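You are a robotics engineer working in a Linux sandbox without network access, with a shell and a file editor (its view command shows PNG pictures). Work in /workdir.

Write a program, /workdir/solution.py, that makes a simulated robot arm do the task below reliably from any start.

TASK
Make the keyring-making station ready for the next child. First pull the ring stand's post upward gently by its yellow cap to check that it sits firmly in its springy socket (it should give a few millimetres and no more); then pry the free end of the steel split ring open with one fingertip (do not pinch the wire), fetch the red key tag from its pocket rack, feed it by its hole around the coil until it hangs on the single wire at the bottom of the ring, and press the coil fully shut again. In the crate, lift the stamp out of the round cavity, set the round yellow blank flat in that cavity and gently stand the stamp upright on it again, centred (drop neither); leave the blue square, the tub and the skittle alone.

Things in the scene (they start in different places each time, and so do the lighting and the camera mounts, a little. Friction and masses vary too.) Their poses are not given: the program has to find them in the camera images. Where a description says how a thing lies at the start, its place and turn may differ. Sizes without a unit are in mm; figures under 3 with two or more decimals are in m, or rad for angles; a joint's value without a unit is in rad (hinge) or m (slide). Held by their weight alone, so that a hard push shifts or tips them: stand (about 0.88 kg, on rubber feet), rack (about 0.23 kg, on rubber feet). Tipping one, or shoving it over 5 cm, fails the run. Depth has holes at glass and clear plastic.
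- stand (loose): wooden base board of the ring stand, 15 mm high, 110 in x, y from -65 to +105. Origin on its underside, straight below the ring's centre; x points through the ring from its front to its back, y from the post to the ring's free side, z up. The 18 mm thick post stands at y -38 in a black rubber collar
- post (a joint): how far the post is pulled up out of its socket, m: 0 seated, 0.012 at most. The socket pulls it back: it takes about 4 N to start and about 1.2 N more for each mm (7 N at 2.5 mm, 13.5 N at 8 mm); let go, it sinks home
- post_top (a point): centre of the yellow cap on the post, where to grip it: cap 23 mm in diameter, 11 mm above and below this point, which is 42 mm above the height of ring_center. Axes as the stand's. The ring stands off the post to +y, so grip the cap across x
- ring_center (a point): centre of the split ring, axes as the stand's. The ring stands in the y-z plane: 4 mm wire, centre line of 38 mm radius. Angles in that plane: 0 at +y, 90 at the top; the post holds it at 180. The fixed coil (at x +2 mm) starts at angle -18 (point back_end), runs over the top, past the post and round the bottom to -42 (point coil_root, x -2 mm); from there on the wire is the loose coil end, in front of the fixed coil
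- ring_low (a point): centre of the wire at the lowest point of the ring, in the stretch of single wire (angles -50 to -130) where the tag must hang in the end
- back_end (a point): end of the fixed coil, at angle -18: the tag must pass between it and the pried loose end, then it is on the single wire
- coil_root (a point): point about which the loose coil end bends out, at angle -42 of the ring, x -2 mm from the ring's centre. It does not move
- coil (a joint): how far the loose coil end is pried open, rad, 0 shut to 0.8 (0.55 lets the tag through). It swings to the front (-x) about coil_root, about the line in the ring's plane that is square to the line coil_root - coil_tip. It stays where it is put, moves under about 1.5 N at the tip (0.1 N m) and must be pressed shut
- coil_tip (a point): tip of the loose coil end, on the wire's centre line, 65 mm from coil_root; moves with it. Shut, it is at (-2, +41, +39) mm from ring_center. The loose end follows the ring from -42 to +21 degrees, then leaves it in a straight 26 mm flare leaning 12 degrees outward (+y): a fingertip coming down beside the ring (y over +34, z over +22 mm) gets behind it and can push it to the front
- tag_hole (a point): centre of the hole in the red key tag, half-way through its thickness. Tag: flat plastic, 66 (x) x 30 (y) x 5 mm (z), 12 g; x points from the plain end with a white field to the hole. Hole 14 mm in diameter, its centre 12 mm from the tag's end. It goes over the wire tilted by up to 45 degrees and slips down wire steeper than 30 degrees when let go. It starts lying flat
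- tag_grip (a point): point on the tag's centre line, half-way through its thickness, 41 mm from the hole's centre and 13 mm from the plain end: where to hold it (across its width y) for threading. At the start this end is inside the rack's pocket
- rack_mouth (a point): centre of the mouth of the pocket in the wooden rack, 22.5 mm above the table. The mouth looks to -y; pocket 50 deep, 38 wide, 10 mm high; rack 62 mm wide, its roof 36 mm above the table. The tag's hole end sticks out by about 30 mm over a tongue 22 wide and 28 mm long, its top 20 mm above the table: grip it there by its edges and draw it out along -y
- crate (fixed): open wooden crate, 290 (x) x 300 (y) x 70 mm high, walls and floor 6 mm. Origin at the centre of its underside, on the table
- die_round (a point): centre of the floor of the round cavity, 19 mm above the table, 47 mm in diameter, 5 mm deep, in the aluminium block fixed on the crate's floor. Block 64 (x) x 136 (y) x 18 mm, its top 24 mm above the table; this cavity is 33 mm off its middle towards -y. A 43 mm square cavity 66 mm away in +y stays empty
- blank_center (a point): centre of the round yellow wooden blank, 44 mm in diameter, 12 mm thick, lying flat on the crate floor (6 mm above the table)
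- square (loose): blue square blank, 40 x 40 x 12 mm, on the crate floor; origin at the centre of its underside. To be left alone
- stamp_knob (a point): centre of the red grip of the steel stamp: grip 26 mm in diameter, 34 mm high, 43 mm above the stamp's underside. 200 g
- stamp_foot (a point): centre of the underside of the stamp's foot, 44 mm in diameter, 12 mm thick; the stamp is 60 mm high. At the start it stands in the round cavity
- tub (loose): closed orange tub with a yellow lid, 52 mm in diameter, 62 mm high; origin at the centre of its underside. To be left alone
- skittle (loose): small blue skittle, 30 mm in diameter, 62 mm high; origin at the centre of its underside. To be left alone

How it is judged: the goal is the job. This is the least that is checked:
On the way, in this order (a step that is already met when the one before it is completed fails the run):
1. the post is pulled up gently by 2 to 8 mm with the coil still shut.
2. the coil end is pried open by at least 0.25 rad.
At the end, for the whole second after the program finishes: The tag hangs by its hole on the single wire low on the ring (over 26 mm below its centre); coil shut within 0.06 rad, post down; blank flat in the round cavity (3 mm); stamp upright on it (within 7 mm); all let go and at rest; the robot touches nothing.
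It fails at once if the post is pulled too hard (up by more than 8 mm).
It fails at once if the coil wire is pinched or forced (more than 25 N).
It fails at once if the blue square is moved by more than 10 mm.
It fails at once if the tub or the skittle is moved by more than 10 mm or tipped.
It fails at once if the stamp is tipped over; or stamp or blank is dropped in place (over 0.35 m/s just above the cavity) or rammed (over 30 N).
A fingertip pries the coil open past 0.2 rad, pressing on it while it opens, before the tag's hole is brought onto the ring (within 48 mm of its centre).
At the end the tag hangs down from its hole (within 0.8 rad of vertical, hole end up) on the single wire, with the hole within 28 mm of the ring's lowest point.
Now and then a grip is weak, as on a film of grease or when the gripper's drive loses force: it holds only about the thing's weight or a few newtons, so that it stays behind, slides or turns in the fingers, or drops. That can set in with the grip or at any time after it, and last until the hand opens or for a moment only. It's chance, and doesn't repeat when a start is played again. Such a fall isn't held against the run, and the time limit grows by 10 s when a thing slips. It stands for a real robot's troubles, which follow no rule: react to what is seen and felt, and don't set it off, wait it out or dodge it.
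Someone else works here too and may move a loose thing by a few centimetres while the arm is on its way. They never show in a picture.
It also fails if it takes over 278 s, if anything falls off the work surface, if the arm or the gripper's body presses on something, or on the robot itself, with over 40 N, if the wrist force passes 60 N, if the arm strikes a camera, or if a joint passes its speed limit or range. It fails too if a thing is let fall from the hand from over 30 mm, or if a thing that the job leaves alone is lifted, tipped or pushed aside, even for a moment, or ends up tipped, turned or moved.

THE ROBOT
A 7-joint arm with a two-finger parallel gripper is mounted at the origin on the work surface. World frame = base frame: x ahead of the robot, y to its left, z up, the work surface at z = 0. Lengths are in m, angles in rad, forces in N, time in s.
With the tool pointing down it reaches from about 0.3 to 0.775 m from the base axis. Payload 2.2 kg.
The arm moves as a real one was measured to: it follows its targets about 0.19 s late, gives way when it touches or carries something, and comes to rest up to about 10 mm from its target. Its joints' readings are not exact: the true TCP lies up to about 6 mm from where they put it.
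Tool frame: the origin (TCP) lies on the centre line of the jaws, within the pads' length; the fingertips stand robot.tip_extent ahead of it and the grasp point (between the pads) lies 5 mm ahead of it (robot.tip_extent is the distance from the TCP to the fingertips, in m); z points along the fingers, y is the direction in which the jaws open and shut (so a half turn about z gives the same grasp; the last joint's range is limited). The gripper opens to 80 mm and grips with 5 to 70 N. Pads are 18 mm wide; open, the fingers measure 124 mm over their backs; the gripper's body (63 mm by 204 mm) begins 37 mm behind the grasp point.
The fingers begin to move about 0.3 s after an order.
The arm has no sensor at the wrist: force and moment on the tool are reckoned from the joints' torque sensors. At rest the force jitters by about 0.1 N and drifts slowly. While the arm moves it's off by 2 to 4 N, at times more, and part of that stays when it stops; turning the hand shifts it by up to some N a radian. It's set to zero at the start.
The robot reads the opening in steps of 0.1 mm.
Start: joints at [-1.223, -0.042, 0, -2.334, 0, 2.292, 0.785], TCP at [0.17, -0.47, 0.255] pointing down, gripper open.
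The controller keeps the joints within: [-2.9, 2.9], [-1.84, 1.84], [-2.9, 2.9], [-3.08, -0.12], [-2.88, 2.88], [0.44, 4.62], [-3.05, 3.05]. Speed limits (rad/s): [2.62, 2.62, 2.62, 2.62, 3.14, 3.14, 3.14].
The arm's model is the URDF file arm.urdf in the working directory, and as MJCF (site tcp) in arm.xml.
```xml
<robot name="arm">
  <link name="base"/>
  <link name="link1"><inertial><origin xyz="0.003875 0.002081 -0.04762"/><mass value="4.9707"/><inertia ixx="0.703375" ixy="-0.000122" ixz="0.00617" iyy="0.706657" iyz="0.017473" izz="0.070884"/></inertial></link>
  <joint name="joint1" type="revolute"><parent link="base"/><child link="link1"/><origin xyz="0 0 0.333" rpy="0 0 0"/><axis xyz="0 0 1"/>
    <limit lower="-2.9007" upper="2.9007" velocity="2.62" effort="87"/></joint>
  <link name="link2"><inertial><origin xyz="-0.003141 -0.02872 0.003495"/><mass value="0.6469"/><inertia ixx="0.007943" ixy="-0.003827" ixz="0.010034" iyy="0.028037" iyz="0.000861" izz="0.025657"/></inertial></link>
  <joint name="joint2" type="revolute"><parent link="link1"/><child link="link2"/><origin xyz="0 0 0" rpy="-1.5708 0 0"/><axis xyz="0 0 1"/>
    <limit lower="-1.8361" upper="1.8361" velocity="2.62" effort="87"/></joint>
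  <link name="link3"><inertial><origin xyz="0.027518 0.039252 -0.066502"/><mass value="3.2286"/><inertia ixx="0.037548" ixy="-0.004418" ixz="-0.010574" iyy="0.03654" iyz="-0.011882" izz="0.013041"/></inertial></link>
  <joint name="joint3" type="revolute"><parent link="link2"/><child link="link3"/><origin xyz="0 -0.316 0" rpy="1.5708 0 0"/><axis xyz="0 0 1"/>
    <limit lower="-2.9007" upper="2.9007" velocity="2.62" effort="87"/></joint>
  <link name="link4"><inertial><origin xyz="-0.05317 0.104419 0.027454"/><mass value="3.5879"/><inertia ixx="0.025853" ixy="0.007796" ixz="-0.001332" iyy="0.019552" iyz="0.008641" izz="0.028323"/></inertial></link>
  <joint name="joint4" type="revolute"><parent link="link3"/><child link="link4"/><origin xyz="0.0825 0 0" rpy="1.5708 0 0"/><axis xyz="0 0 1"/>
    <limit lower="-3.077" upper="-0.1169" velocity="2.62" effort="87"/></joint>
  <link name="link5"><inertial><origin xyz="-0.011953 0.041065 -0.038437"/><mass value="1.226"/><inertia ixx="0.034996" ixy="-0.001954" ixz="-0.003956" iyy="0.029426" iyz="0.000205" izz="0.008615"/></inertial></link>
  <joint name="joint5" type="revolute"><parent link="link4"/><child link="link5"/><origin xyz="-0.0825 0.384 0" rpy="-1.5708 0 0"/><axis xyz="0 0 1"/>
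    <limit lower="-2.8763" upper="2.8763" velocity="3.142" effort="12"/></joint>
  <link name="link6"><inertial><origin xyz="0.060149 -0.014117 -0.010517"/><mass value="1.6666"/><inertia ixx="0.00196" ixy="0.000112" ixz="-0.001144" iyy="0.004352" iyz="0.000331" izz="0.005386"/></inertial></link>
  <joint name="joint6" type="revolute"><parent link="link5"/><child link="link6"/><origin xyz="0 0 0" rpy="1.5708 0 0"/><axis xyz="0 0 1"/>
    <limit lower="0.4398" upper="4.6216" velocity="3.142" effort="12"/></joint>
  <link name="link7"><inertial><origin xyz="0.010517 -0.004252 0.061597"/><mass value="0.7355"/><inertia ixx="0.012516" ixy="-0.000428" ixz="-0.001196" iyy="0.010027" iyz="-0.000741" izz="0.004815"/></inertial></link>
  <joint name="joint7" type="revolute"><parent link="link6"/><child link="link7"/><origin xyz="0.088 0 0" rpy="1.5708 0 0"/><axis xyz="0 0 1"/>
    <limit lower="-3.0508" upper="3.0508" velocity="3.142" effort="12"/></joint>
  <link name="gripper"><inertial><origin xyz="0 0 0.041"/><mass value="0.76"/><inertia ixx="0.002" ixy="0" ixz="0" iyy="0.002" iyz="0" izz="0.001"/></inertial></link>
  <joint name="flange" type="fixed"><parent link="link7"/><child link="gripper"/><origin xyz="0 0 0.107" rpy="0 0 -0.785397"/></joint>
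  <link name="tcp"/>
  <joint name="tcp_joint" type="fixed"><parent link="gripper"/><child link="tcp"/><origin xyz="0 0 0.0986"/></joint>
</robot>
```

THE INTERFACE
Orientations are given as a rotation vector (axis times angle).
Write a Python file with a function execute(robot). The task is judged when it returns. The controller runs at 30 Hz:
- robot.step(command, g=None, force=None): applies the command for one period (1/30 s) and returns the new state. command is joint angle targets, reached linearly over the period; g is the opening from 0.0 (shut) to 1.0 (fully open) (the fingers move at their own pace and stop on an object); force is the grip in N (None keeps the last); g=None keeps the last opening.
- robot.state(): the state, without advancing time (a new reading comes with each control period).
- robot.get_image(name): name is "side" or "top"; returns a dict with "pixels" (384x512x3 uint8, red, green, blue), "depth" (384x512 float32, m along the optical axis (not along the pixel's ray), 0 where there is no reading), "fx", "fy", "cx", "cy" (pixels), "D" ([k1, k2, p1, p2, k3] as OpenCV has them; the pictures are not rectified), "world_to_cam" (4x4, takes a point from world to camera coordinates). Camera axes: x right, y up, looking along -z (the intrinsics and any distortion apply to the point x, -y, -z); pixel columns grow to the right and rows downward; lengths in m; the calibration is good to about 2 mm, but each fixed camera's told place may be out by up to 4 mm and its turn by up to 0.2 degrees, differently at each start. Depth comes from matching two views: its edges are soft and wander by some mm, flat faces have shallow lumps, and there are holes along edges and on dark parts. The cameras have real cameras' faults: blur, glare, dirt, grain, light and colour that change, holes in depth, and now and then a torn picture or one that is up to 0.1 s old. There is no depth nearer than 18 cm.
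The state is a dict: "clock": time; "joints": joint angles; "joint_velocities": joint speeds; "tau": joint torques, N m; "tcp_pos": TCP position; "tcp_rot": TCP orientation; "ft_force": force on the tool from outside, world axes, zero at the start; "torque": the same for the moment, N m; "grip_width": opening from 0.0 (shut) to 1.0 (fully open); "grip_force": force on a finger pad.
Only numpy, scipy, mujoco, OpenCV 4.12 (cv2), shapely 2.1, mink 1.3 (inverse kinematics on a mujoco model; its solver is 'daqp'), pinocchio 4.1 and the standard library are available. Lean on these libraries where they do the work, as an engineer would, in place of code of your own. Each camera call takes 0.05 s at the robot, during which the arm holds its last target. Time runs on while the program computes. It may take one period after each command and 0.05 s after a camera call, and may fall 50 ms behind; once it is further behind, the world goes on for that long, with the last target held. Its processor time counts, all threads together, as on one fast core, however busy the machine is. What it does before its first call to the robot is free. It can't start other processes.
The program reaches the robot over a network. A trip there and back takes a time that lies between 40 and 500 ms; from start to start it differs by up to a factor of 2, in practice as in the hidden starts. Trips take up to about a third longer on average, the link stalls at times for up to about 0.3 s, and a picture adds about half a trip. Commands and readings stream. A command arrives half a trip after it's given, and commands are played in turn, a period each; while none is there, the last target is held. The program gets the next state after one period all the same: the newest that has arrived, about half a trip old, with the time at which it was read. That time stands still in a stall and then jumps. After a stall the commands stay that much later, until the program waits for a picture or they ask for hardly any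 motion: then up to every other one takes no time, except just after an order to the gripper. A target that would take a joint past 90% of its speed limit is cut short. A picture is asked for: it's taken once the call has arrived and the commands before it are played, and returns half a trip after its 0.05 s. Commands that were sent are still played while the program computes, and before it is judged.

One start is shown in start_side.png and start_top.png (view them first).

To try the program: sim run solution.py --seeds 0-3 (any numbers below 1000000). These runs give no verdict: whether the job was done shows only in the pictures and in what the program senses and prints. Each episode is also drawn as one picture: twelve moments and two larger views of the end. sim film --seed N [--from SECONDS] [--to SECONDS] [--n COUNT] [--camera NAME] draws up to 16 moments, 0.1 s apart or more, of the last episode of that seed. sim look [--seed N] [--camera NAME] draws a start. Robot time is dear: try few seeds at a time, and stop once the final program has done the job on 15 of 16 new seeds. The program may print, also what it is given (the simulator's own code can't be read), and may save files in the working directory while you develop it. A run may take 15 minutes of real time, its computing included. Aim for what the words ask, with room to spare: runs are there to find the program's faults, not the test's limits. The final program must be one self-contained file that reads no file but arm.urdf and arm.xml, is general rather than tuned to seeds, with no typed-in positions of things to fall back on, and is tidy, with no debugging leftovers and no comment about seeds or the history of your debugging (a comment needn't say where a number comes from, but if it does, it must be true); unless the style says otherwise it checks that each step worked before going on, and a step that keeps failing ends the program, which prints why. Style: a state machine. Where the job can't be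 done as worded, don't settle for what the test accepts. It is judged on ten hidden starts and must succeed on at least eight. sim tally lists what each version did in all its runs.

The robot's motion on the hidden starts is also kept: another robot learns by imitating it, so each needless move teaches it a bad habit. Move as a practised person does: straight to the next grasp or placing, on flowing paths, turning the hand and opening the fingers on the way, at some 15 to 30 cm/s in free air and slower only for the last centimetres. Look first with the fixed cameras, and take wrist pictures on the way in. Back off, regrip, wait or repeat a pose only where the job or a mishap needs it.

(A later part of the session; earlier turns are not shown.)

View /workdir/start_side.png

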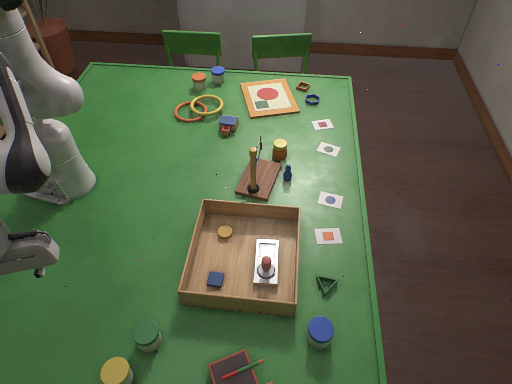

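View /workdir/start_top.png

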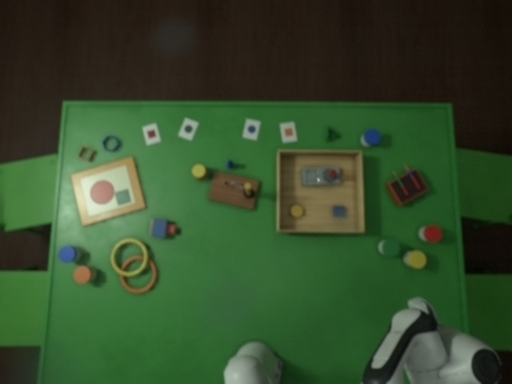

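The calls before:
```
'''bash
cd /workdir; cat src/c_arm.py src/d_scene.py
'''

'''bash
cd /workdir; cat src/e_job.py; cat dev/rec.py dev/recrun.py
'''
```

```text

# ---------------------------------------------------------------- arm

def tool_pose(p, yaw, tilt=None):
    """Tool pose that points down with its x axis at `yaw`, then is tilted by the matrix `tilt`."""
    R = turn(Z, yaw) @ np.diag([1., -1, -1])
    return Pose(p, R if tilt is None else tilt @ R)


def to_coordinates(pose):
    """Position, yaw and tilt vector.  Yaw is unwrapped so as to keep the last joint in its range."""
    axis = np.cross(-Z, pose.R[:, 2])
    tilt = axis / (norm(axis) + 1e-12) * np.arccos(np.clip(-pose.R[2, 2], -1, 1))
    middle = np.arctan2(pose.p[1], pose.p[0]) + np.pi / 4
    yaw = Pose(R=turn(tilt, -1) @ pose.R).yaw
    return np.r_[pose.p, middle + (yaw - middle + np.pi) % (2 * np.pi) - np.pi, tilt[:2]]


def from_coordinates(c):
    return tool_pose(c[:3], c[3], turn((c[4], c[5], 0), 1))


def wrist_angle(pose):
    """About where the last joint stands in this pose."""
    return np.arctan2(pose.p[1], pose.p[0]) + np.pi / 4 - to_coordinates(pose)[3]


def lean_of(pose):
    """How far the hand leans towards the arm's base and to the arm's left, as sines."""
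    outward = pose.p * (1, 1, 0) / norm(pose.p[:2])
    return pose.R[:, 2] @ outward, pose.R[:, 2] @ np.cross(outward, Z)


def elbow_for(pose):
    """Swings the elbow out when the hand leans back, where the wrist would otherwise lie straight."""
    back, left = lean_of(pose)
    return ELBOW_OUT * np.sign(left) * np.clip(back / 0.45, 0, 1)


def in_reach(pose):
    return norm(pose.p[:2]) - 0.23 * lean_of(pose)[0] < 0.73


ELBOW_OUT = -1.3
NO_PUSH = np.zeros(6)


def wrench(force, lever=(0, 0, 0)):
    return np.r_[force, np.cross(lever, force)]


class Arm:
    """Moves the tool.  Poses are as the cameras see them; `offset` is seen less reported position."""
    # The arm's own controller and friction, fitted to its recorded motion.
    JOINT_STIFFNESS = np.array([42, 33.6, 53, 26, 37, 28.4, 9.9])
    FLANGE_STIFFNESS = np.repeat([415, 15.3], 3)
    JOINT_DAMPING = np.array([6.2, 8.3, 6.6, 5.8, 4.2, 2.1, 1.3])
    FLANGE_DAMPING = np.repeat([37, 2.0], 3)
    FRICTION = np.array([0.76, 0.75, 0.64, 0.60, 0.90, 0.85, 0.35])
    FRICTION_PER_LOAD = 0.011
    BIAS = np.array([-0.02, 0.27, -0.11, 0.29, 0, 0.03, -0.01])

    def __init__(self, robot, model):
        self.robot, self.model = robot, model
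        self.state = robot.state()
        self.reference = mink.Configuration(model, np.array(self.state['joints']))
        self.reach = mink.FrameTask('tcp', 'site', position_cost=3.0, orientation_cost=0.3)
        self.posture = mink.PostureTask(model, cost=0.02)
        self.limits = [mink.ConfigurationLimit(model, min_distance_from_limits=0.07)]
        self.target = self.reported()
        self.offset = HEIGHT_ERROR * Z
        self.lag = 10
        self.opening, self.grip_force = MAX_OPENING, 20.0
        self.push = NO_PUSH  # force and moment that the tool is to bear on what it holds or touches
        self.stiff = np.eye(3)  # projects onto the directions in which position errors are corrected
        self.trim, self.speed, self.slip = np.zeros(7), np.zeros(7), np.zeros(7)
        self.sent = deque([(self.target, np.zeros(6))] * 40, maxlen=40)
        self.states = deque([self.state], maxlen=30)
        self.error = np.zeros(6)

    def reported(self):
        return Pose(self.state['tcp_pos'], turn(self.state['tcp_rot'], 1))

    def tool(self):
        return self.reported().moved(self.offset)

    def aim(self):
        return self.target.moved(self.offset)

    def width(self):
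        return self.state['grip_width'] * MAX_OPENING

    def pad_force(self):
        return self.state['grip_force']

    def force(self, count=5):
        return np.mean([s['ft_force'] for s in list(self.states)[-count:]], 0)

    def drift(self, count=5):
        """How far the tool has moved over the last readings."""
        recent = list(self.states)[-count - 1:]
        stalled = recent[-1]['clock'] - recent[0]['clock'] < (count - 0.7) * DT
        return np.inf if stalled else norm(recent[-1]['tcp_pos'] - recent[0]['tcp_pos'])

    def skeleton(self):
        """Points along the arm, for telling it from other things in a picture."""
        joints = np.vstack([self.reference.data.xanchor, self.reference.data.site_xpos[0] - 0.1 * self.target.R[:, 2]])
        return np.vstack([np.linspace(a, b, 5) for a, b in zip(joints[:-1], joints[1:])])

    def solve(self, configuration, pose, posture):
        """One step of inverse kinematics, staying near the joint angles `posture`."""
        self.reach.set_target(mink.SE3.from_rotation_and_translation(mink.SO3.from_matrix(pose.R), pose.p))
        self.posture.set_target(posture)
        step = mink.solve_ik(configuration, [self.reach, self.posture], 1.0, 'daqp', 1e-9, limits=self.limits)
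        configuration.integrate_inplace(step / max(1, np.abs(step).max() / 0.4), 1.0)

    def joints_for(self, pose, elbow):
        """Joint angles for a pose, with the third joint at `elbow` and the wrist unflipped."""
        seed = [np.arctan2(pose.p[1], pose.p[0]) - elbow, 0.5, elbow, -2.4, 0, 2.8, np.clip(wrist_angle(pose), -2.8, 2.8)]
        configuration = mink.Configuration(self.model, np.array(seed))
        for _ in range(25):
            self.solve(configuration, pose, np.where(np.arange(7) == 2, elbow, configuration.q))
        return configuration.q

    def correct(self, jacobian):
        """Trims the targets by the error against what was asked a network trip ago."""
        now = self.reported()
        window = list(self.sent)[-self.lag - 9:-self.lag + 2]
        distances = [norm(now.p - pose.p) for pose, _ in window]
        asked, trim_then = window[len(window) - 1 - int(np.argmin(distances[::-1]))][0], self.sent[-self.lag - 4][1]
        self.error = np.r_[asked.p - now.p, turn_between(now.R, asked.R)]
        hurried = norm(self.target.p - window[0][0].p) > 0.045 or np.abs(self.speed).max() > 0.35
        if hurried or self.drift(2) > 2 * MM:
            self.trim *= 0.95 if hurried else 1
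            return
        dead = np.repeat([0.15 * MM, 0.003], 3)
        error = self.error - np.clip(self.error, -dead, dead)
        most = np.repeat([6 * MM, 0.03], 3)
        change = np.clip(trim_then + error, -most, most) - jacobian @ self.trim
        change[:3] = self.stiff @ change[:3]
        self.trim += 0.12 * np.linalg.pinv(jacobian, 1e-2) @ change

    def tick(self, target=None, posture=None):
        """One control period."""
        before = self.reference.q + self.trim
        speed = np.zeros(7)
        if target is not None:
            self.target, q = target, self.reference.q
            for _ in range(2):
                self.solve(self.reference, target, q if posture is None else posture)
            speed = (self.reference.q - q) / DT
        data, jacobian, flange, inertial = self.reference.data, np.zeros((6, 7)), np.zeros((6, 7)), np.zeros(7)
        mujoco.mj_forward(self.model, data)
        mujoco.mj_jacSite(self.model, data, jacobian[:3], jacobian[3:], 0)
        mujoco.mj_jacBody(self.model, data, flange[:3], flange[3:], self.model.site_bodyid[0])
        mujoco.mj_mulM(self.model, data, inertial, (speed - self.speed) / DT)
        self.speed = speed
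        self.correct(jacobian)
        q = self.reference.q + self.trim
        self.slip = np.clip(self.slip + np.clip((q - before) / 0.0004, -0.5, 0.5), -1, 1)
        friction = (self.FRICTION + self.FRICTION_PER_LOAD * np.abs(data.qfrc_bias)) * self.slip
        damping = np.diag(self.JOINT_DAMPING) + flange.T * self.FLANGE_DAMPING @ flange
        stiffness = np.diag(self.JOINT_STIFFNESS) + flange.T * self.FLANGE_STIFFNESS @ flange
        torque = 0.93 * friction - self.BIAS + 0.8 * (inertial + damping @ speed) + jacobian.T @ self.push
        command = np.clip(q + np.linalg.solve(stiffness, torque), *(self.model.jnt_range + (0.02, -0.02)).T)
        self.sent.append((self.target, jacobian @ self.trim))
        self.state = self.robot.step(command, self.opening / MAX_OPENING, self.grip_force)
        self.states.append(self.state)

    def move(self, *legs, until=None, push=None, elbow=None, ease=0.5):
        """Flows through legs of (pose, speed), changing to `push` and to `elbow` on the way.

        Stops early, and returns True, once `until()` holds.
        """
        poses = [self.target] + [pose.moved(-self.offset) for pose, _ in legs]
        knots = np.array([to_coordinates(pose) for pose in poses])
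        travel, turning = (np.linalg.norm(part, axis=1) for part in np.hsplit(np.diff(knots, axis=0), 2))
        speeds = np.array([speed for _, speed in legs])
        durations = np.maximum(travel / speeds, turning / np.minimum(0.25 + 5 * speeds, 1.2)) + 1e-6
        progress = np.r_[0, np.cumsum(turning + travel + 1e-9)]
        progress /= progress[-1]
        start = self.reference.q
        if elbow is not None:
            change = self.joints_for(poses[-1], elbow) - start
            durations = np.maximum(durations, np.diff(progress) * np.abs(change).max() / 1.1)
        times = np.r_[0, np.cumsum(durations)]
        kernel = np.hanning(round(ease / DT) + 2)[1:-1]
        clock = np.arange(1 - len(kernel), np.ceil(times[-1] / DT) + len(kernel)) * DT
        path = np.transpose([np.convolve(np.interp(clock, times, column), kernel / kernel.sum(), 'valid')
                             for column in (*knots.T, progress)])
        pushes = np.linspace(self.push, self.push if push is None else push, len(path))
        for point, self.push in zip(path[1:], pushes[1:]):
            self.tick(from_coordinates(point), None if elbow is None else start + point[6] * change)
            if until is not None and until():
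                return True
        return False

    @contextmanager
    def yielding(self, *directions):
        """Lets the tool give way, like a spring, along these directions."""
        self.stiff = np.eye(3) - sum(np.outer(d, d) for d in directions)
        try:
            yield
        finally:
            self.stiff = np.eye(3)

    def relax(self, push=NO_PUSH):
        """Takes the place where the tool has stopped as its target."""
        self.move((Pose(self.tool().p, self.target.R), 0.03), push=push, ease=0.15)
        self.sent.extend([self.sent[-1]] * len(self.sent))

    def held_back(self, distance):
        """Whether something keeps the tool this far from its path."""
        return norm(self.error[:3]) > distance

    def come_to_rest(self):
        self.wait(self.lag * DT)
        self.wait(1.5, lambda: self.drift(4) < 0.15 * MM)

    def wait(self, seconds, until=None):
        for _ in range(round(seconds / DT)):
            self.tick()
            if until is not None and until():
                return True
        return False

    def settle(self, tolerance=0.8 * MM, patience=2.0, until=lambda: False):
        """Waits until the tool rests at its target; returns True if `until()` ends the wait."""
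        def there():
            return norm(self.stiff @ (self.target.p - self.state['tcp_pos'])) < tolerance and self.drift(3) < tolerance / 2
        self.wait(patience, lambda: there() or until())
        return until()

    def grip(self, opening, force=None):
        self.opening, self.grip_force = opening, force or self.grip_force

    def wait_for_fingers(self):
        """Waits until the fingers have arrived or have stopped on something; returns the opening."""
        def done():
            recent = list(self.states)[-4:]
            still = self.drift(3) < np.inf and np.ptp([s['grip_width'] for s in recent]) < 0.003
            holding = still and self.width() > self.opening and self.state['grip_force'] > 0.8 * self.grip_force
            return holding or abs(self.width() - self.opening) < 1 * MM
        self.wait(2.2, done)
        return self.width()


# ---------------------------------------------------------------- what is where

class Setback(Exception):
    """A step did not work.  `then` is the state that can put it right, if not the step itself."""

    def __init__(self, reason, then=None):
        super().__init__(reason)
        self.then = then


def found(what, result, least):
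    pose, score = result
    if score < least:
        raise Setback(f'cannot find the {what}')
    return pose


def nudged(pose, values):
    """The pose shifted by values[:2] and, if there is a third value, turned about the vertical."""
    return Pose(pose.p + (*values[:2], 0), turn(Z, values[2] if len(values) > 2 else 0) @ pose.R)


class Scene:
    """Poses of the things, in the frame of the top camera's calibration."""

    def __init__(self, robot, arm):
        self.robot, self.arm = robot, arm
        self.first = {}  # by camera: the survey's picture
        self.shifts = {}  # by area: where the side camera sees the world, against the top camera
        self.stand = self.rack = self.tag = self.crate = self.die = self.stamp = self.blank = None
        self.coil = 0.0
        self.tag_in_rack = True
        self.stamp_in_cavity = True
        self.map = None

    def look(self, area, *cameras):
        views = [View(name, self.robot.get_image(name), self.first.get(name)) for name in cameras]
        for view in views:
            if view.name == 'side' and area in self.shifts:
                view.shift = self.shifts[area]
        return views

    def survey(self, *areas):
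        """Finds everything in these areas ('ring', 'crate'), with the arm out of the way."""
        top, = self.look(None, 'top')
        started = self.robot.state()['clock']
        side, = self.look(None, 'side')
        if self.map is None:
            trip = (self.robot.state()['clock'] - started - 0.05) / 1.5
            self.arm.lag = round(min(trip, 0.5) / DT) + 3
        self.map = Map(top, self.arm.skeleton())
        crate = self.crate or found('crate', search_crate(self.map), 0.2)
        margin = (CRATE_HALF - np.abs(self.map.local(crate))).min(2)
        if 'ring' in areas:
            self.survey_ring(side, top, margin < 0)
        if 'crate' in areas:
            self.survey_crate(side, top, crate, margin > 0.025)
        self.first = {'side': side, 'top': top}
        self.survey_pixels = side.rgb.copy()
        side.shift = self.shifts['ring']
        side.erase(placed(self.stand, loose_end_shape(self.coil)))

    def register(self, area, side, top, shape, guess):
        """Fits a shape's pose together with the area's shift between the two cameras."""
        across = side.to_camera.R[:2]
        side.shift = np.zeros(3)
        values, match = fit([side, top], lambda v, view: placed(
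            nudged(guess, v[:3]).moved((view is side) * v[3:] @ across), shape), np.zeros(5), (0.01, 0.01, 0.1, 0.01, 0.01))
        if min(match) < 0.1 or norm(values[3:]) > 0.02:
            raise Setback(f'the two cameras disagree about the {area}')
        side.shift = self.shifts[area] = values[3:] @ across
        return nudged(guess, values[:3])

    def survey_ring(self, side, top, outside_crate):
        guess = found('ring stand', search_stand(self.map), 0.4)
        self.stand = self.register('ring', side, top, stand_shape(self.coil), guess)
        if self.tag_in_rack:
            guess = found('rack', search_rack(self.map, outside_crate), 0.35)
            post = placed(self.stand, POST)
            values, _ = fit([side, top], lambda v, _: placed(nudged(guess, v[:3]), rack_shape(tag_in_rack(*v[3:]))) + post,
                            (0, 0, 0, 0, 0.018, 0), (0.01, 0.01, 0.15, 0.002, 0.003, 0.04),
                            focus=('rack side', 'tongue', 'tag'), blurs=(1.5, 1.5, 0.7, 0.7, 0, 0))
            self.rack = nudged(guess, values[:3])
            self.tag = self.rack @ tag_in_rack(*values[3:])

    def survey_crate(self, side, top, crate, inside):
        if self.stamp_in_cavity:
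            guess = found('die block', search_die(self.map, crate, inside), 0.4)
            self.die = self.register('crate', side, top, DIE + placed(Pose(CAVITY_FLOOR * Z), STAMP), guess)
            self.stamp = self.die.moved(CAVITY_FLOOR * Z)
            self.crate = self.refine([side, top], CRATE, crate, (0.01, 0.01, 0.1))[0]
        side.shift = self.shifts['crate']
        x, y = np.moveaxis(self.map.local(self.die) / MM, 2, 0)
        free = inside & ~rectangle((-48, 48), (-51, 117))(x, y) & (np.linalg.norm(self.map.xy - self.stamp.p[:2], axis=2) > 0.038)
        guess = found('blank', search_blank(self.map, free), 0.2).moved(CRATE_FLOOR * Z)
        self.blank = self.refine([side, top], BLANK, guess, (0.008, 0.008))[0]
        self.square = found('blue square', search_square(self.map, free), 0.2)

    @staticmethod
    def refine(views, shape, pose, spread, front=(), **options):
        """Fits the shape's place on its level.  `front` is drawn over it."""
        values, match = fit(views, lambda v, _: placed(nudged(pose, v), shape) + list(front), np.zeros(len(spread)), spread,
                            focus=[colour for colour, _ in shape], **options)
        return nudged(pose, values), match

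    def hand(self, offset=0.0):
        return placed(self.arm.tool().moved(offset), hand_shape(self.arm.width()))

    def sight_hand(self, side):
        """Measures where the cameras see the hand against where the joints put it."""
        self.arm.state = self.robot.state()
        values, (match,) = fit([side], lambda v, _: self.hand(np.r_[v, 0]), (0, 0), (0.01, 0.01),
                               focus=('body', 'pad', 'finger'), backdrop=True)
        if match < 0.3 or norm(self.arm.offset[:2] + values) > 0.02:
            raise Setback('cannot make out the hand')
        self.arm.offset = self.arm.offset + np.r_[values, 0]

    def has_moved(self, side, shape):
        """Whether what the survey's picture shows of this shape now lies elsewhere."""
        reach = 20
        window = side.window(np.vstack([points for _, points in shape]), reach + 3)
        arm = placed(self.arm.tool(), [(None, box((-30, 30), (-110, 110), (-250, -30)))]) + hiding(self.hand())
        mask = paint(side, window, shape + arm, {colour: 1.0 for colour, _ in shape} | {None: 0.0}, 1)
        inner = (slice(reach, -reach),) * 2
        mask = cv2.dilate((mask[inner] > 0.5).astype(np.float32), np.ones((3, 3)))
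        then, now = (image[window] - cv2.GaussianBlur(image[window], (0, 0), 3) for image in (self.survey_pixels, side.rgb))
        scores = np.nan_to_num(cv2.matchTemplate(now, then[inner], cv2.TM_CCORR_NORMED, mask=mask))
        here = scores[reach - 1:reach + 2, reach - 1:reach + 2].max()
        return mask.sum() > 60 and scores.max() > max(here + 0.05, 0.4)

    def sight_coil(self, side, guess, behind=(), front=()):
        """Measures how far the coil stands open."""
        post = hiding(placed(self.stand, POST))
        results = [fit([side], lambda v, _: list(behind) + placed(self.stand, loose_end_shape(v[0])) + post + list(front),
                       (start,), (0.15,), focus=('loose end',), blurs=(0.7, 0.7, 0, 0, 0), backdrop=True)
                   for start in guess]
        (angle,), (match,) = max(results, key=lambda result: result[1])
        return angle, match

    def sight_held_tag(self, views, grip):
        """Pose of the tag, which the tool is thought to hold at `grip`, and how well it matches."""
        tool = self.arm.tool()
        wire = placed(self.stand, loose_end_shape(self.coil))
        hand = self.hand()
        near, far = (hand[:2], hand[2:4]) if tool.R[1, 1] > 0 else (hand[2:4], hand[:2])

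        def pose(v):
            return (tool @ Pose(GRASP * Z, turn(Y, v[3])) @ Pose(-GRASP * Z) @ grip).moved(v[:3])

        def scene(v, view):
            fingers_over = far + near if view.name == 'top' else near
            behind = wire + ([] if view.name == 'top' else far)
            return behind + placed(pose(v), TAG) + placed(Pose(v[:3]), fingers_over + hand[4:])
        values, match = fit(views, scene, np.zeros(4), (0.006, 0.006, 0.006, 0.1), focus=('tag', 'tag side'),
                            blurs=(1.5, 1.5, 0.7, 0.7, 0, 0, 0), backdrop=True)
        return pose(values), match

    def obstacles(self):
        """Points on everything that stands up from the table."""
        up = self.map.height > 0.03
        up[::2] = up[:, ::2] = False
        heights = cv2.dilate(self.map.height, np.ones((3, 3)))
        clutter = np.column_stack([self.map.xy[up], np.minimum(heights[up], CRATE_RIM)])
        stand = np.vstack([FIXED_COIL, coil_swing(self.coil)(LOOSE_END), cylinder(23, range(-100, 54, 17), (0, -38), 6)])
        return np.vstack([clutter, self.stand(stand)])


def clearance(poses, points, opening, load=None):
    """Distance from the hand, in each of the poses, to the nearest of the points."""
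    half = opening / MM / 2
    boxes = [((0, half, -2), (9, half + 15, 13.6)), ((0, half + 3, -33), (10.5, half + 24, -2)),
             ((0, 0, -65), (18.5, 101.5, -32.4)), ((0, 0, -108), (21, 104, -65)), ((0, 0, -108), (26, 55, -60)),
             ((0, 0, -150), (33, 90, -100)), ((0, 0, -300), (46, 46, -100))] + ([load] if load else [])
    local = np.array([pose.inv()(points) for pose in poses], np.float32) / MM
    local[..., :2] = np.abs(local[..., :2])
    nearest = np.inf
    for low, high in np.array(boxes, np.float32):
        gaps = np.maximum(np.where((low > 0) | (Z > 0), low - local, -np.inf), local - high)
        distance = np.linalg.norm(np.maximum(gaps, 0), axis=2) + np.minimum(gaps.max(2), 0)
        nearest = np.minimum(nearest, distance.min(1))
    return nearest * MM
```

```text

# ---------------------------------------------------------------- the job

FAST, BRISK, SLOW, CREEP = 0.27, 0.12, 0.045, 0.02
TRIES = 4
SEATING_TILT = 0.2

# The tag's way onto the ring, for a coil open by 0.78: shift of its hole from the wire along the
# tag (mm), then its pitch, yaw and roll (degrees), at each distance along the wire from the tip (mm).
FEED = {0: (0, 44, 0, 0), 26: (0, 44, 0, 0), 38: (0, 46, 0, 0), 50: (-1.5, 47, 0, 2), 57: (-3, 47, 0, 10),
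        66: (-0.6, 43, -22, 14), 76: (0, 40, -36, 12)}


def feed_pose(distance, coil):
    """The tag's pose in the ring's frame; a negative distance is before the wire's tip."""
    loose = coil_swing(coil)(LOOSE_END)
    lead_in = loose[0] + (loose[0] - loose[1]) / norm(loose[0] - loose[1]) * 0.05
    wire = np.vstack([lead_in, loose, ring_points(np.arange(-50, -91, -10), -2 * MM)])
    along = np.r_[0, np.cumsum(np.linalg.norm(np.diff(wire, axis=0), axis=1))] / MM - 50
    shift, pitch, yaw, roll = (np.interp(distance, list(FEED), column) for column in zip(*FEED.values()))
    R = Rotation.from_euler('ZYX', (yaw, -pitch, -roll), degrees=True).as_matrix()
    return Pose([np.interp(distance, along, column) for column in wire.T], R) @ Pose(shift * MM * X)


def tilted_at(cavity, lay, angle, along, up):
    """The tool pose `lay`, leaning less by `angle` about the cavity, and shifted (mm) to the low side and up."""
    low_side = lay.R[:, 2] * (1, 1, 0) / norm(lay.R[:2, 2])
    R = turn(np.cross(Z, low_side), angle)
    return Pose(cavity - R @ cavity + (along * low_side + up * Z) * MM, R) @ lay


class Job:
    """The states.  Each returns the next one, or raises a Setback."""

    def __init__(self, robot, model):
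        self.arm = Arm(robot, model)
        self.scene = Scene(robot, self.arm)
        self.tag_grip = None  # the tag's pose in the tool frame

    def run(self):
        state, setbacks = self.survey, Counter()
        while state is not None:
            try:
                state = state()
            except Setback as setback:
                name = state.__name__
                setbacks[name] += 1
                print(f'{self.arm.state["clock"]:.0f} s, {name}: {setback}')
                if setbacks[name] == TRIES:
                    print(f'Giving up: {name} has failed {TRIES} times.')
                    return
                state = setback.then or state
        print('The station is ready.')

    # -- moves that the states share

    def nearer_way_round(self, *poses):
        """The poses as they are, or all with the hand half turned, whichever turns the wrist less."""
        def turning(option):
            angles = [self.arm.reference.q[6]] + [wrist_angle(pose) for pose in option]
            return np.abs(np.diff(angles)).sum() + 10 * (np.abs(angles[1:]).max() > 2.4)
        return min(poses, [pose @ Pose(R=turn(Z, np.pi)) for pose in poses], key=turning)

    def travel(self, goal, first=(), last=(), load=None, elbow=0.0):
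        """Goes to `goal`, between the legs `first` and `last`, in an arc that is no higher than it has to be."""
        arm, points = self.arm, self.scene.obstacles()
        start = first[-1][0] if first else arm.aim()
        a, b = to_coordinates(start), to_coordinates(goal)
        points = points[np.all((points > np.minimum(a, b)[:3] - 0.2) & (points < np.maximum(a, b)[:3] + 0.2), 1)]
        opening = max(arm.opening, arm.width())
        needed = min(0.025, 0.8 * clearance([start, goal], points, opening, load).min())
        for height, share in [(0, 0.3)] + [(h, s) for h in np.arange(0.1, 0.3, 0.03) for s in (0.25, 0.0)]:
            knots = np.array([a, a + share * (b - a), b - share * (b - a), b])
            if height > min(a[2], b[2]) or height == 0:
                knots[1:3, 2] = np.maximum(knots[1:3, 2], height)
                samples = np.vstack([np.linspace(p, q, n) for p, q, n in zip(knots, knots[1:], (5, 10, 5))])
                if clearance(map(from_coordinates, samples), points, opening, load).min() >= needed:
                    break
        arm.move(*first, *[(from_coordinates(knot), FAST) for knot in knots[1:]], *last, elbow=elbow)

    def hover(self, pose, area, shape, what, first=()):
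        """Goes to a pose just above a thing, checks that it is still there, and sights the hand."""
        self.travel(pose, first)
        self.arm.wait(0.1)
        side, = self.scene.look(area, 'side')
        self.scene.sight_hand(side)
        if self.scene.has_moved(side, shape):
            self.survey_again(area)
            raise Setback(f'the {what} has been moved')

    def survey_again(self, area):
        """Draws back towards the arm's base, where it hides nothing, for a new survey."""
        now = self.arm.aim()
        yaw = to_coordinates(now)[3]
        self.travel(tool_pose((0.31, 0.4 * now.p[1], 0.27), yaw), [(now.moved(0.03 * Z), BRISK)])
        self.arm.wait(0.2)
        self.scene.survey(area)

    def descend(self, pose, speed=SLOW):
        """Lowers the open hand round a thing, unless a finger meets something on the way."""
        arm = self.arm
        start = arm.aim()
        legs = (pose.moved(min(0.012, start.p[2] - pose.p[2]) * Z), 2 * speed), (pose, speed)
        if arm.move(*legs, until=lambda: arm.pad_force() > 1) or arm.settle(until=lambda: arm.pad_force() > 1):
            arm.move((start, BRISK))
            raise Setback('a finger met something on the way down')

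    def grasp(self, width, force):
        """Closes on something `width` wide and says whether it is between the fingers."""
        self.arm.grip(width - 12 * MM, force)
        self.arm.wait_for_fingers()
        return self.holds(width)

    def holds(self, width):
        return abs(self.arm.width() - width) < 3 * MM

    def release(self, opening):
        self.arm.grip(opening)
        width = self.arm.width()
        self.arm.wait(2, lambda: self.arm.width() > width + 2 * MM or self.arm.width() > opening - MM)

    def set_down(self, pose):
        """Lowers what is held until it stands; returns by how much the tool has stopped above `pose`."""
        arm = self.arm
        with arm.yielding(Z):
            arm.move((pose.moved(0.005 * Z), SLOW), (pose.moved(-0.003 * Z), CREEP), push=NO_PUSH)
            arm.come_to_rest()
        return arm.tool().p[2] - pose.p[2]

    def at_ring(self, x, y, tip_z):
        """Upright tool pose with the jaws across the ring's plane, from the fingertips' place in its frame."""
        stand = self.scene.stand
        return tool_pose(stand((x, y, tip_z + TIP)), stand.yaw + np.pi / 2)

    # -- the ring

    def survey(self):
        self.scene.survey('ring', 'crate')
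        return self.pull_post

    def pull_post(self):
        arm, scene = self.arm, self.scene
        arm.grip(44 * MM)
        grasp = self.at_ring(*CAP[:2], CAP[2] - 8 * MM)
        self.hover(grasp.moved(0.04 * Z), 'ring', placed(scene.stand, BOARD + POST), 'stand')
        self.descend(grasp)
        with arm.yielding(X, Y, Z):
            held = self.grasp(23 * MM, 60)
        if held:
            lift, force = 3.2 * MM, 7.8
            start, seated = arm.aim(), arm.tool().p[2]
            # The stand's weight acts beside the post: bear its moment, too, so that the board stays level.
            pull = wrench(force * Z, scene.stand.R @ mm(0, 45, 0))
            with arm.yielding(Z):
                arm.move((start.moved(lift * Z), 0.003), push=pull, until=lambda: arm.tool().p[2] > seated + 7 * MM)
                arm.come_to_rest()
                rise = arm.tool().p[2] - seated
                arm.move((start, 0.007), push=NO_PUSH, ease=0.3)
                arm.come_to_rest()
            slid = arm.tool().p[2] - seated
            held = rise < 4.8 * MM or (rise < 7 * MM and slid < 0.8 * MM)
        self.release(44 * MM)
        if not held or rise < 2.5 * MM:
            arm.move((grasp.moved(0.04 * Z), BRISK))
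            raise Setback('the post did not give' if held else 'the cap was not held firmly')
        print(f'The post gives {rise / MM:.1f} mm at about {force:.0f} N.')
        return self.pry_coil

    def pry_coil(self):
        """With the ring between the open fingers, the back finger's tip draws the flare to the front."""
        arm, scene = self.arm, self.scene
        opening = 44 * MM
        arm.grip(opening)
        touch = COIL_ROOT + (COIL_TIP - COIL_ROOT) * 0.86 + mm(2, 3.5, 0)

        def fingertip_at(point):
            return self.at_ring(point[0] - opening / 2, *point[1:])
        start = self.at_ring(0, *touch[1:])
        if abs(scene.stand.inv()(arm.aim().p)[0]) > 0.005 or arm.aim().p[2] > start.p[2] + 0.01:
            self.hover(start.moved(0.04 * Z), 'ring', placed(scene.stand, BOARD + POST), 'stand')
        arm.move((start, BRISK), (fingertip_at(touch + 4 * MM * X), SLOW))
        arc = [coil_swing(angle)(touch) for angle in np.linspace(0, COIL_OPEN, 9)]
        arm.move(*[(fingertip_at(point), 0.03) for point in arc])
        arm.settle(patience=0.8)
        end = fingertip_at(arc[-1])
        arm.move((end.moved(scene.stand.R @ mm(5, 0, 8)), SLOW), (end.moved(scene.stand.R @ mm(5, 0, 45)), BRISK))
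        side, = scene.look('ring', 'side')
        scene.coil, _ = scene.sight_coil(side, (0.76, 0.55), behind=scene.hand())
        print('coil', scene.coil, _)
        if scene.coil < 0.68:
            raise Setback('the coil is not open far enough')
        return self.draw_tag

    def tag_grasp(self, tag, along, obstacles, sweep=0.0):
        """Grasp across the tag's edges, `along` it from the hole, rolled if the hand's body needs room."""
        point = tag((along, 0, 0)) + (TIP - GRASP - 3 * MM) * Z
        options = []
        for roll in np.radians([0, 3, -3, 6, -6]):
            grasp = tool_pose(point, tag.yaw + np.pi, turn(tag.R[:, 0], roll)) @ Pose(-GRASP * Z)
            poses = [grasp.moved(shift * tag.R[:, 0]) for shift in np.linspace(0, sweep, 4)]
            options.append((min(clearance(poses, obstacles, 44 * MM).min(), 8 * MM), grasp))
        return max(options, key=lambda option: option[0])[1]

    def draw_tag(self):
        """Draws the tag out by its hole end as far as the tongue will carry it."""
        arm, scene = self.arm, self.scene
        arm.grip(46 * MM)
        points = scene.obstacles()
        grasp = self.tag_grasp(scene.tag, 0, points[points[:, 2] > 0.045], 0.04)
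        self.hover(grasp.moved(0.035 * Z), 'ring', placed(scene.rack, RACK + RACK_ROOF), 'rack')
        self.descend(grasp)
        if not self.grasp(TAG_WIDTH, 20):
            self.release(46 * MM)
            arm.move((grasp.moved(0.035 * Z), BRISK))
            raise Setback('the tag is not between the fingers')
        held = arm.tool().inv() @ scene.tag
        inside = scene.rack.inv()(scene.tag(TAG_PLAIN_END * X))[1]
        arm.move((grasp.moved(scene.rack.R @ (0, 6 * MM - inside, 0)), SLOW))
        arm.settle()
        self.release(44 * MM)
        scene.tag = arm.tool() @ held
        return self.take_tag

    def take_tag(self):
        """Slides the fingers back to the tag's plain end and takes it there."""
        arm, scene = self.arm, self.scene
        out = scene.rack.inv()(arm.aim().p)[1] + 13.5 * MM
        arm.move((arm.aim().moved(scene.rack.R @ (0, -out, 0)), SLOW))
        arm.settle()
        if not self.grasp(TAG_WIDTH, 40):
            raise Setback('the tag is not between the fingers')
        grip = arm.tool().inv() @ scene.tag
        self.tag_grip = Pose(grip.p * (1, 0, 1), tool_pose((0, 0, 0), np.pi).R)
        scene.tag_in_rack = False
        return self.thread_tag

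    def holding_tag_at(self, distance):
        return self.scene.stand @ feed_pose(distance, self.scene.coil) @ self.tag_grip.inv()

    def thread_tag(self):
        arm, scene = self.arm, self.scene
        out = arm.aim().moved(scene.rack.R @ mm(0, -12, 0))
        self.travel(self.holding_tag_at(-18), [(out, SLOW), (out.moved(0.025 * Z), BRISK)], load=((0, 0, 6), (50, 15, 14)), elbow=ELBOW_OUT)
        arm.settle(1.5 * MM)
        views = scene.look('ring', 'side', 'top')
        tag, match = scene.sight_held_tag(views, self.tag_grip)
        seen = arm.tool().inv() @ tag
        print('tag', (seen.p - self.tag_grip.p) / MM, turn_between(self.tag_grip.R, seen.R), match)
        print('coil', scene.sight_coil(views[0], (scene.coil,), front=placed(tag, TAG)))
        arm.offset = arm.offset + arm.tool().R[:, 1] * seen.p[1]
        self.tag_grip = Pose(seen.p * (1, 0, 1), seen.R)
        arm.move((self.holding_tag_at(-9), SLOW))
        arm.settle()
        arm.move(*[(self.holding_tag_at(d), 0.03 if d < 45 else CREEP) for d in np.arange(-4, 77, 4)], ease=0.3)
        arm.settle()
        self.release(46 * MM)
        return self.shut_coil

    def shut_coil(self):
        """With the ring between the wide-open fingers, the front finger's pad presses the tip home."""
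        arm, scene = self.arm, self.scene
        away = arm.aim() @ Pose(-0.03 * Z)

        def pad_at(angle, gap=0.0):
            x, y, z = coil_swing(angle)(COIL_TIP)
            return self.at_ring(x - 2 * MM - gap + MAX_OPENING / 2, y + 2 * MM, z - 8 * MM)
        start = pad_at(scene.coil, 9 * MM)
        arm.move((away, SLOW))
        arm.grip(MAX_OPENING)
        arm.move((start.moved(scene.stand.R @ mm(0, 40, 10)), BRISK), (start, BRISK), elbow=0.0)
        arm.move(*[(pad_at(angle), 0.035) for angle in np.linspace(scene.coil, 0.1, 8)], (pad_at(0, -2.5 * MM), 0.015))
        arm.settle(patience=0.8)
        clear = pad_at(0, 10 * MM)
        arm.move((clear, SLOW), (clear.moved(0.04 * Z), BRISK))
        side, = scene.look('ring', 'side')
        scene.coil, _ = scene.sight_coil(side, (0.0, 0.2), behind=scene.hand())
        print('coil', scene.coil, _)
        return self.park_stamp

    # -- the crate

    def crate_obstacles(self):
        scene = self.scene
        corners = (CRATE_HALF - 6 * MM) * [(1, 1), (1, -1), (-1, -1), (-1, 1), (1, 1)]
        outline = np.vstack([np.linspace(a, b, 36) for a, b in zip(corners, corners[1:])])
        walls = np.vstack([np.column_stack([outline, np.full(len(outline), z)]) for z in mm(70, 55, 40)])
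        return np.vstack([scene.crate(walls), scene.square(cylinder(56, (18,)))])

    @staticmethod
    def blank_grasp(foot, bearing, lean):
        """Grasp on the rim of a blank that lies at `foot`, with the hand leaning towards `bearing`."""
        towards = np.array([np.cos(bearing), np.sin(bearing), 0])
        corner = 9 * MM * np.array([(np.cos(lean) - np.sin(lean)) * min(1, 2 * lean), np.cos(lean) + np.sin(lean)])
        point = foot - corner[0] * towards + (corner[1] + 4 * MM) * Z  # the pads' lowest corners are 4 mm up the rim
        return tool_pose(point, bearing, turn(np.cross(Z, towards), lean)) @ Pose(-GRASP * Z)

    def plan_blank(self):
        """Tool poses for taking the blank and for laying it in the cavity.

        The hand is too long to stand upright this low between the crate's walls, so it leans.
        """
        scene, points = self.scene, self.crate_obstacles()
        if not scene.stamp_in_cavity:
            points = np.vstack([points, scene.stamp(cylinder(30, (20, 40, 60), n=8))])
        block = scene.die(box(np.linspace(-32, 32, 5), np.linspace(-35, 101, 9), (24,)))
        inward, cavity = scene.crate.p - scene.blank.p, scene.die(CAVITY_FLOOR * Z)
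        take_bearings = np.arctan2(inward[1], inward[0]) + degrees_range(-40, 41, 4)
        turns = degrees_range(-120, 121, 5)
        plans = []
        for lean in np.radians([12, 24, 30, 34, 38, 42, 46]):
            takes = [self.blank_grasp(scene.blank.p, bearing, lean) for bearing in take_bearings]
            take_room = clearance(takes, np.vstack([points, block]), 60 * MM) - [not in_reach(pose) for pose in takes]
            i = take_room.argmax()
            if take_room[i] < 0:
                continue
            lays = [self.blank_grasp(cavity, take_bearings[i] + angle, lean) for angle in turns]
            lay_room = np.minimum(clearance(lays, points, 56 * MM) - [not in_reach(pose) for pose in lays],
                                  clearance([tilted_at(cavity, pose, SEATING_TILT, 3, 3) for pose in lays], points, 56 * MM))
            j = np.argmax(np.minimum(lay_room, 10 * MM) - 2 * MM * np.abs(turns))
            plans.append((min(take_room[i], lay_room[j]), takes[i], lays[j]))
            if plans[-1][0] > 6 * MM:
                break
        room, *poses = max(plans, key=lambda plan: plan[0], default=(-1,))
        print('blank', room, np.degrees(lean), take_room[i], lay_room[j], np.degrees(turns[j]))
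        if room < 0:
            raise Setback('there is no room for the hand at the blank')
        return self.nearer_way_round(*poses)

    def parking_place(self):
        """The nearest place on the crate's floor where the stamp is out of the way."""
        scene = self.scene
        take, lay = self.plan_blank()
        spots = scene.crate(box(range(-85, 86, 10), range(-110, 111, 10), (6,)))
        outside_block = np.abs(scene.die.inv()(spots)[:, :2] - mm(0, 33)) - mm(32, 68)
        carry = np.linspace(scene.blank.p, scene.die.p, 12)[:, :2]
        room = np.min([np.linalg.norm(np.maximum(outside_block, 0), axis=1) - 22 * MM,
                       np.linalg.norm(spots[:, :2] - scene.square.p[:2], axis=1) - 54 * MM,
                       np.linalg.norm(spots[:, None, :2] - carry, axis=2).min(1) - 48 * MM], 0)
        stamp = np.vstack([cylinder(44, (12,), n=8), cylinder(26, (36, 60), n=8)])
        for i in np.flatnonzero(room > 0):
            room[i] = min(room[i], clearance([take, lay], spots[i] + stamp, 60 * MM).min())
        best = np.argmax(np.minimum(room, 16 * MM) - 0.02 * np.linalg.norm(spots - scene.die.p, axis=1))
        print('park', room[best], scene.crate.inv()(spots[best]))
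        if room[best] < 2 * MM:
            raise Setback('there is no place to stand the stamp')
        return spots[best]

    def move_stamp(self, place, first=()):
        """Carries the stamp, low down, and stands it with its foot at `place`."""
        arm, scene = self.arm, self.scene
        arm.grip(50 * MM)
        grasp = tool_pose(scene.stamp.p + (KNOB_HEIGHT + 7 * MM) * Z, scene.crate.yaw + np.pi / 2)
        self.travel(grasp.moved(0.042 * Z), first)
        arm.wait(0.1)
        side, = scene.look('crate', 'side')
        scene.sight_hand(side)
        self.descend(grasp)
        if not self.grasp(KNOB_DIAMETER, 40):
            raise Setback('the stamp is not between the fingers')
        goal = grasp.moved(place - scene.stamp.p)
        height = max(place[2], BLOCK_TOP) + 12 * MM - scene.stamp.p[2] + grasp.p[2]
        above = [Pose((*pose.p[:2], height), pose.R) for pose in (grasp, goal)]
        arm.move((grasp.moved(0.001 * Z), CREEP), push=wrench(STAMP_WEIGHT * Z), ease=0.15)
        arm.move((above[0], SLOW), (above[1], 0.16), (goal.moved(0.009 * Z), BRISK), ease=0.4)
        arm.settle()
        print('stamp down', self.set_down(goal) / MM)
        arm.relax()
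        self.release(50 * MM)
        scene.stamp = Pose(place)

    def park_stamp(self):
        self.move_stamp(self.parking_place())
        self.scene.stamp_in_cavity = False
        return self.lay_blank

    def lay_blank(self):
        arm, scene = self.arm, self.scene
        take, lay = self.plan_blank()
        arm.grip(60 * MM)
        arm.move((arm.aim().moved(0.045 * Z), BRISK), (take.moved(0.06 * Z), FAST), elbow=elbow_for(take))
        side, top = scene.look('crate', 'side', 'top')
        self.descend(take)
        if not self.grasp(BLANK_DIAMETER, 25):
            raise Setback('the blank is not between the fingers')
        lay = lay @ take.inv() @ arm.tool()
        cavity = scene.die(CAVITY_FLOOR * Z)

        def tilted(along, up, angle=SEATING_TILT):
            return tilted_at(cavity, lay, angle, along, up)
        # Edge first: the low edge dips into the cavity, is slid home against its wall, and the rest follows.
        arm.move((take.moved(0.045 * Z), BRISK), (tilted(-5, 40), 0.18), (tilted(-5, 14), BRISK), elbow=elbow_for(lay))
        with arm.yielding(Z):
            arm.move((tilted(-5, 3), CREEP), (tilted(-1, 3), CREEP), ease=0.3)
        with arm.yielding(X, Y, Z):
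            arm.move((tilted(6, 3), CREEP), (tilted(4, -3, 0), 0.01), (tilted(0, -3, 0), CREEP), ease=0.3)
            arm.come_to_rest()
        print('blank down', (arm.tool().p - lay.p) / MM)
        arm.relax()
        self.release(56 * MM)
        scene.blank = scene.die.moved(CAVITY_FLOOR * Z)
        return self.replace_stamp

    def replace_stamp(self):
        arm, scene = self.arm, self.scene
        self.move_stamp(scene.blank.p + BLANK_THICKNESS * Z, [(arm.aim().moved(0.05 * Z), BRISK)])
        arm.move((arm.aim().moved(0.06 * Z), BRISK))
        scene.look('crate', 'side')
        return None


def execute(robot):
    folder = os.path.dirname(os.path.abspath(globals().get('__file__', 'solution.py')))
    Job(robot, mujoco.MjModel.from_xml_path(os.path.join(folder, 'arm.xml'))).run()

# ---- recording wrapper (development only)
import pickle, time
class Rec:
    def __init__(s,r): s.r=r; s.log=[]; s.ims=[]; s.marks=[]; s.arm=None; s.tip_extent=r.tip_extent; s.notes={}
    def state(s): return s.r.state()
    def step(s,c,g=None,force=None):
        st=s.r.step(c,g,force); a=s.arm
        s.log.append((np.array(c),g,st,None if a is None else np.r_[a.target.p,a.error,a.offset,a.push])); return st
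    def get_image(s,n):
        im=s.r.get_image(n); im['name']=n; im['state']=s.r.state(); im['k']=len(s.log); s.ims.append(im); return im
    def mark(s,t): s.marks.append((len(s.log),t))
    def save(s,tag):
        k=len([f for f in os.listdir('/workdir/data') if f.startswith(tag)])
        key=int(abs(s.ims[0]['world_to_cam'][0,3])*1e6)%10000
        fn=f'/workdir/data/{tag}_{k}_{key}.pkl'; pickle.dump(dict(log=s.log,ims=s.ims,marks=s.marks,notes=s.notes),open(fn,'wb')); print('saved',fn)
def execute(robot):
    import functools, traceback
    np.set_printoptions(precision=3,suppress=True)
    r=Rec(robot); job=Job(r,mujoco.MjModel.from_xml_path('/workdir/arm.xml')); r.arm=job.arm
    def wrap(n):
        f=getattr(job,n)
        @functools.wraps(f)
        def g(*a,**k): r.mark(n); return f(*a,**k)
        setattr(job,n,g)
    for n,f in vars(Job).items():
        if callable(f) and f.__code__.co_argcount==1 and n not in('run','crate_obstacles','plan_blank','parking_place'): wrap(n)
    gi=r.get_image
    def get(n):
        im=gi(n); sc=job.scene
        im['know']={k:(v.p.copy(),v.R.copy()) for k,v in list(vars(sc).items())+[('grip',job.tag_grip)] if isinstance(v,Pose)}|dict(coil=sc.coil,offset=job.arm.offset.copy(),shifts=dict(sc.shifts))
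        return im
    r.get_image=get
    try: job.run()
    except Exception: print(traceback.format_exc())
    finally:
        try: get('side'); get('top')
        finally: r.save('run')
```

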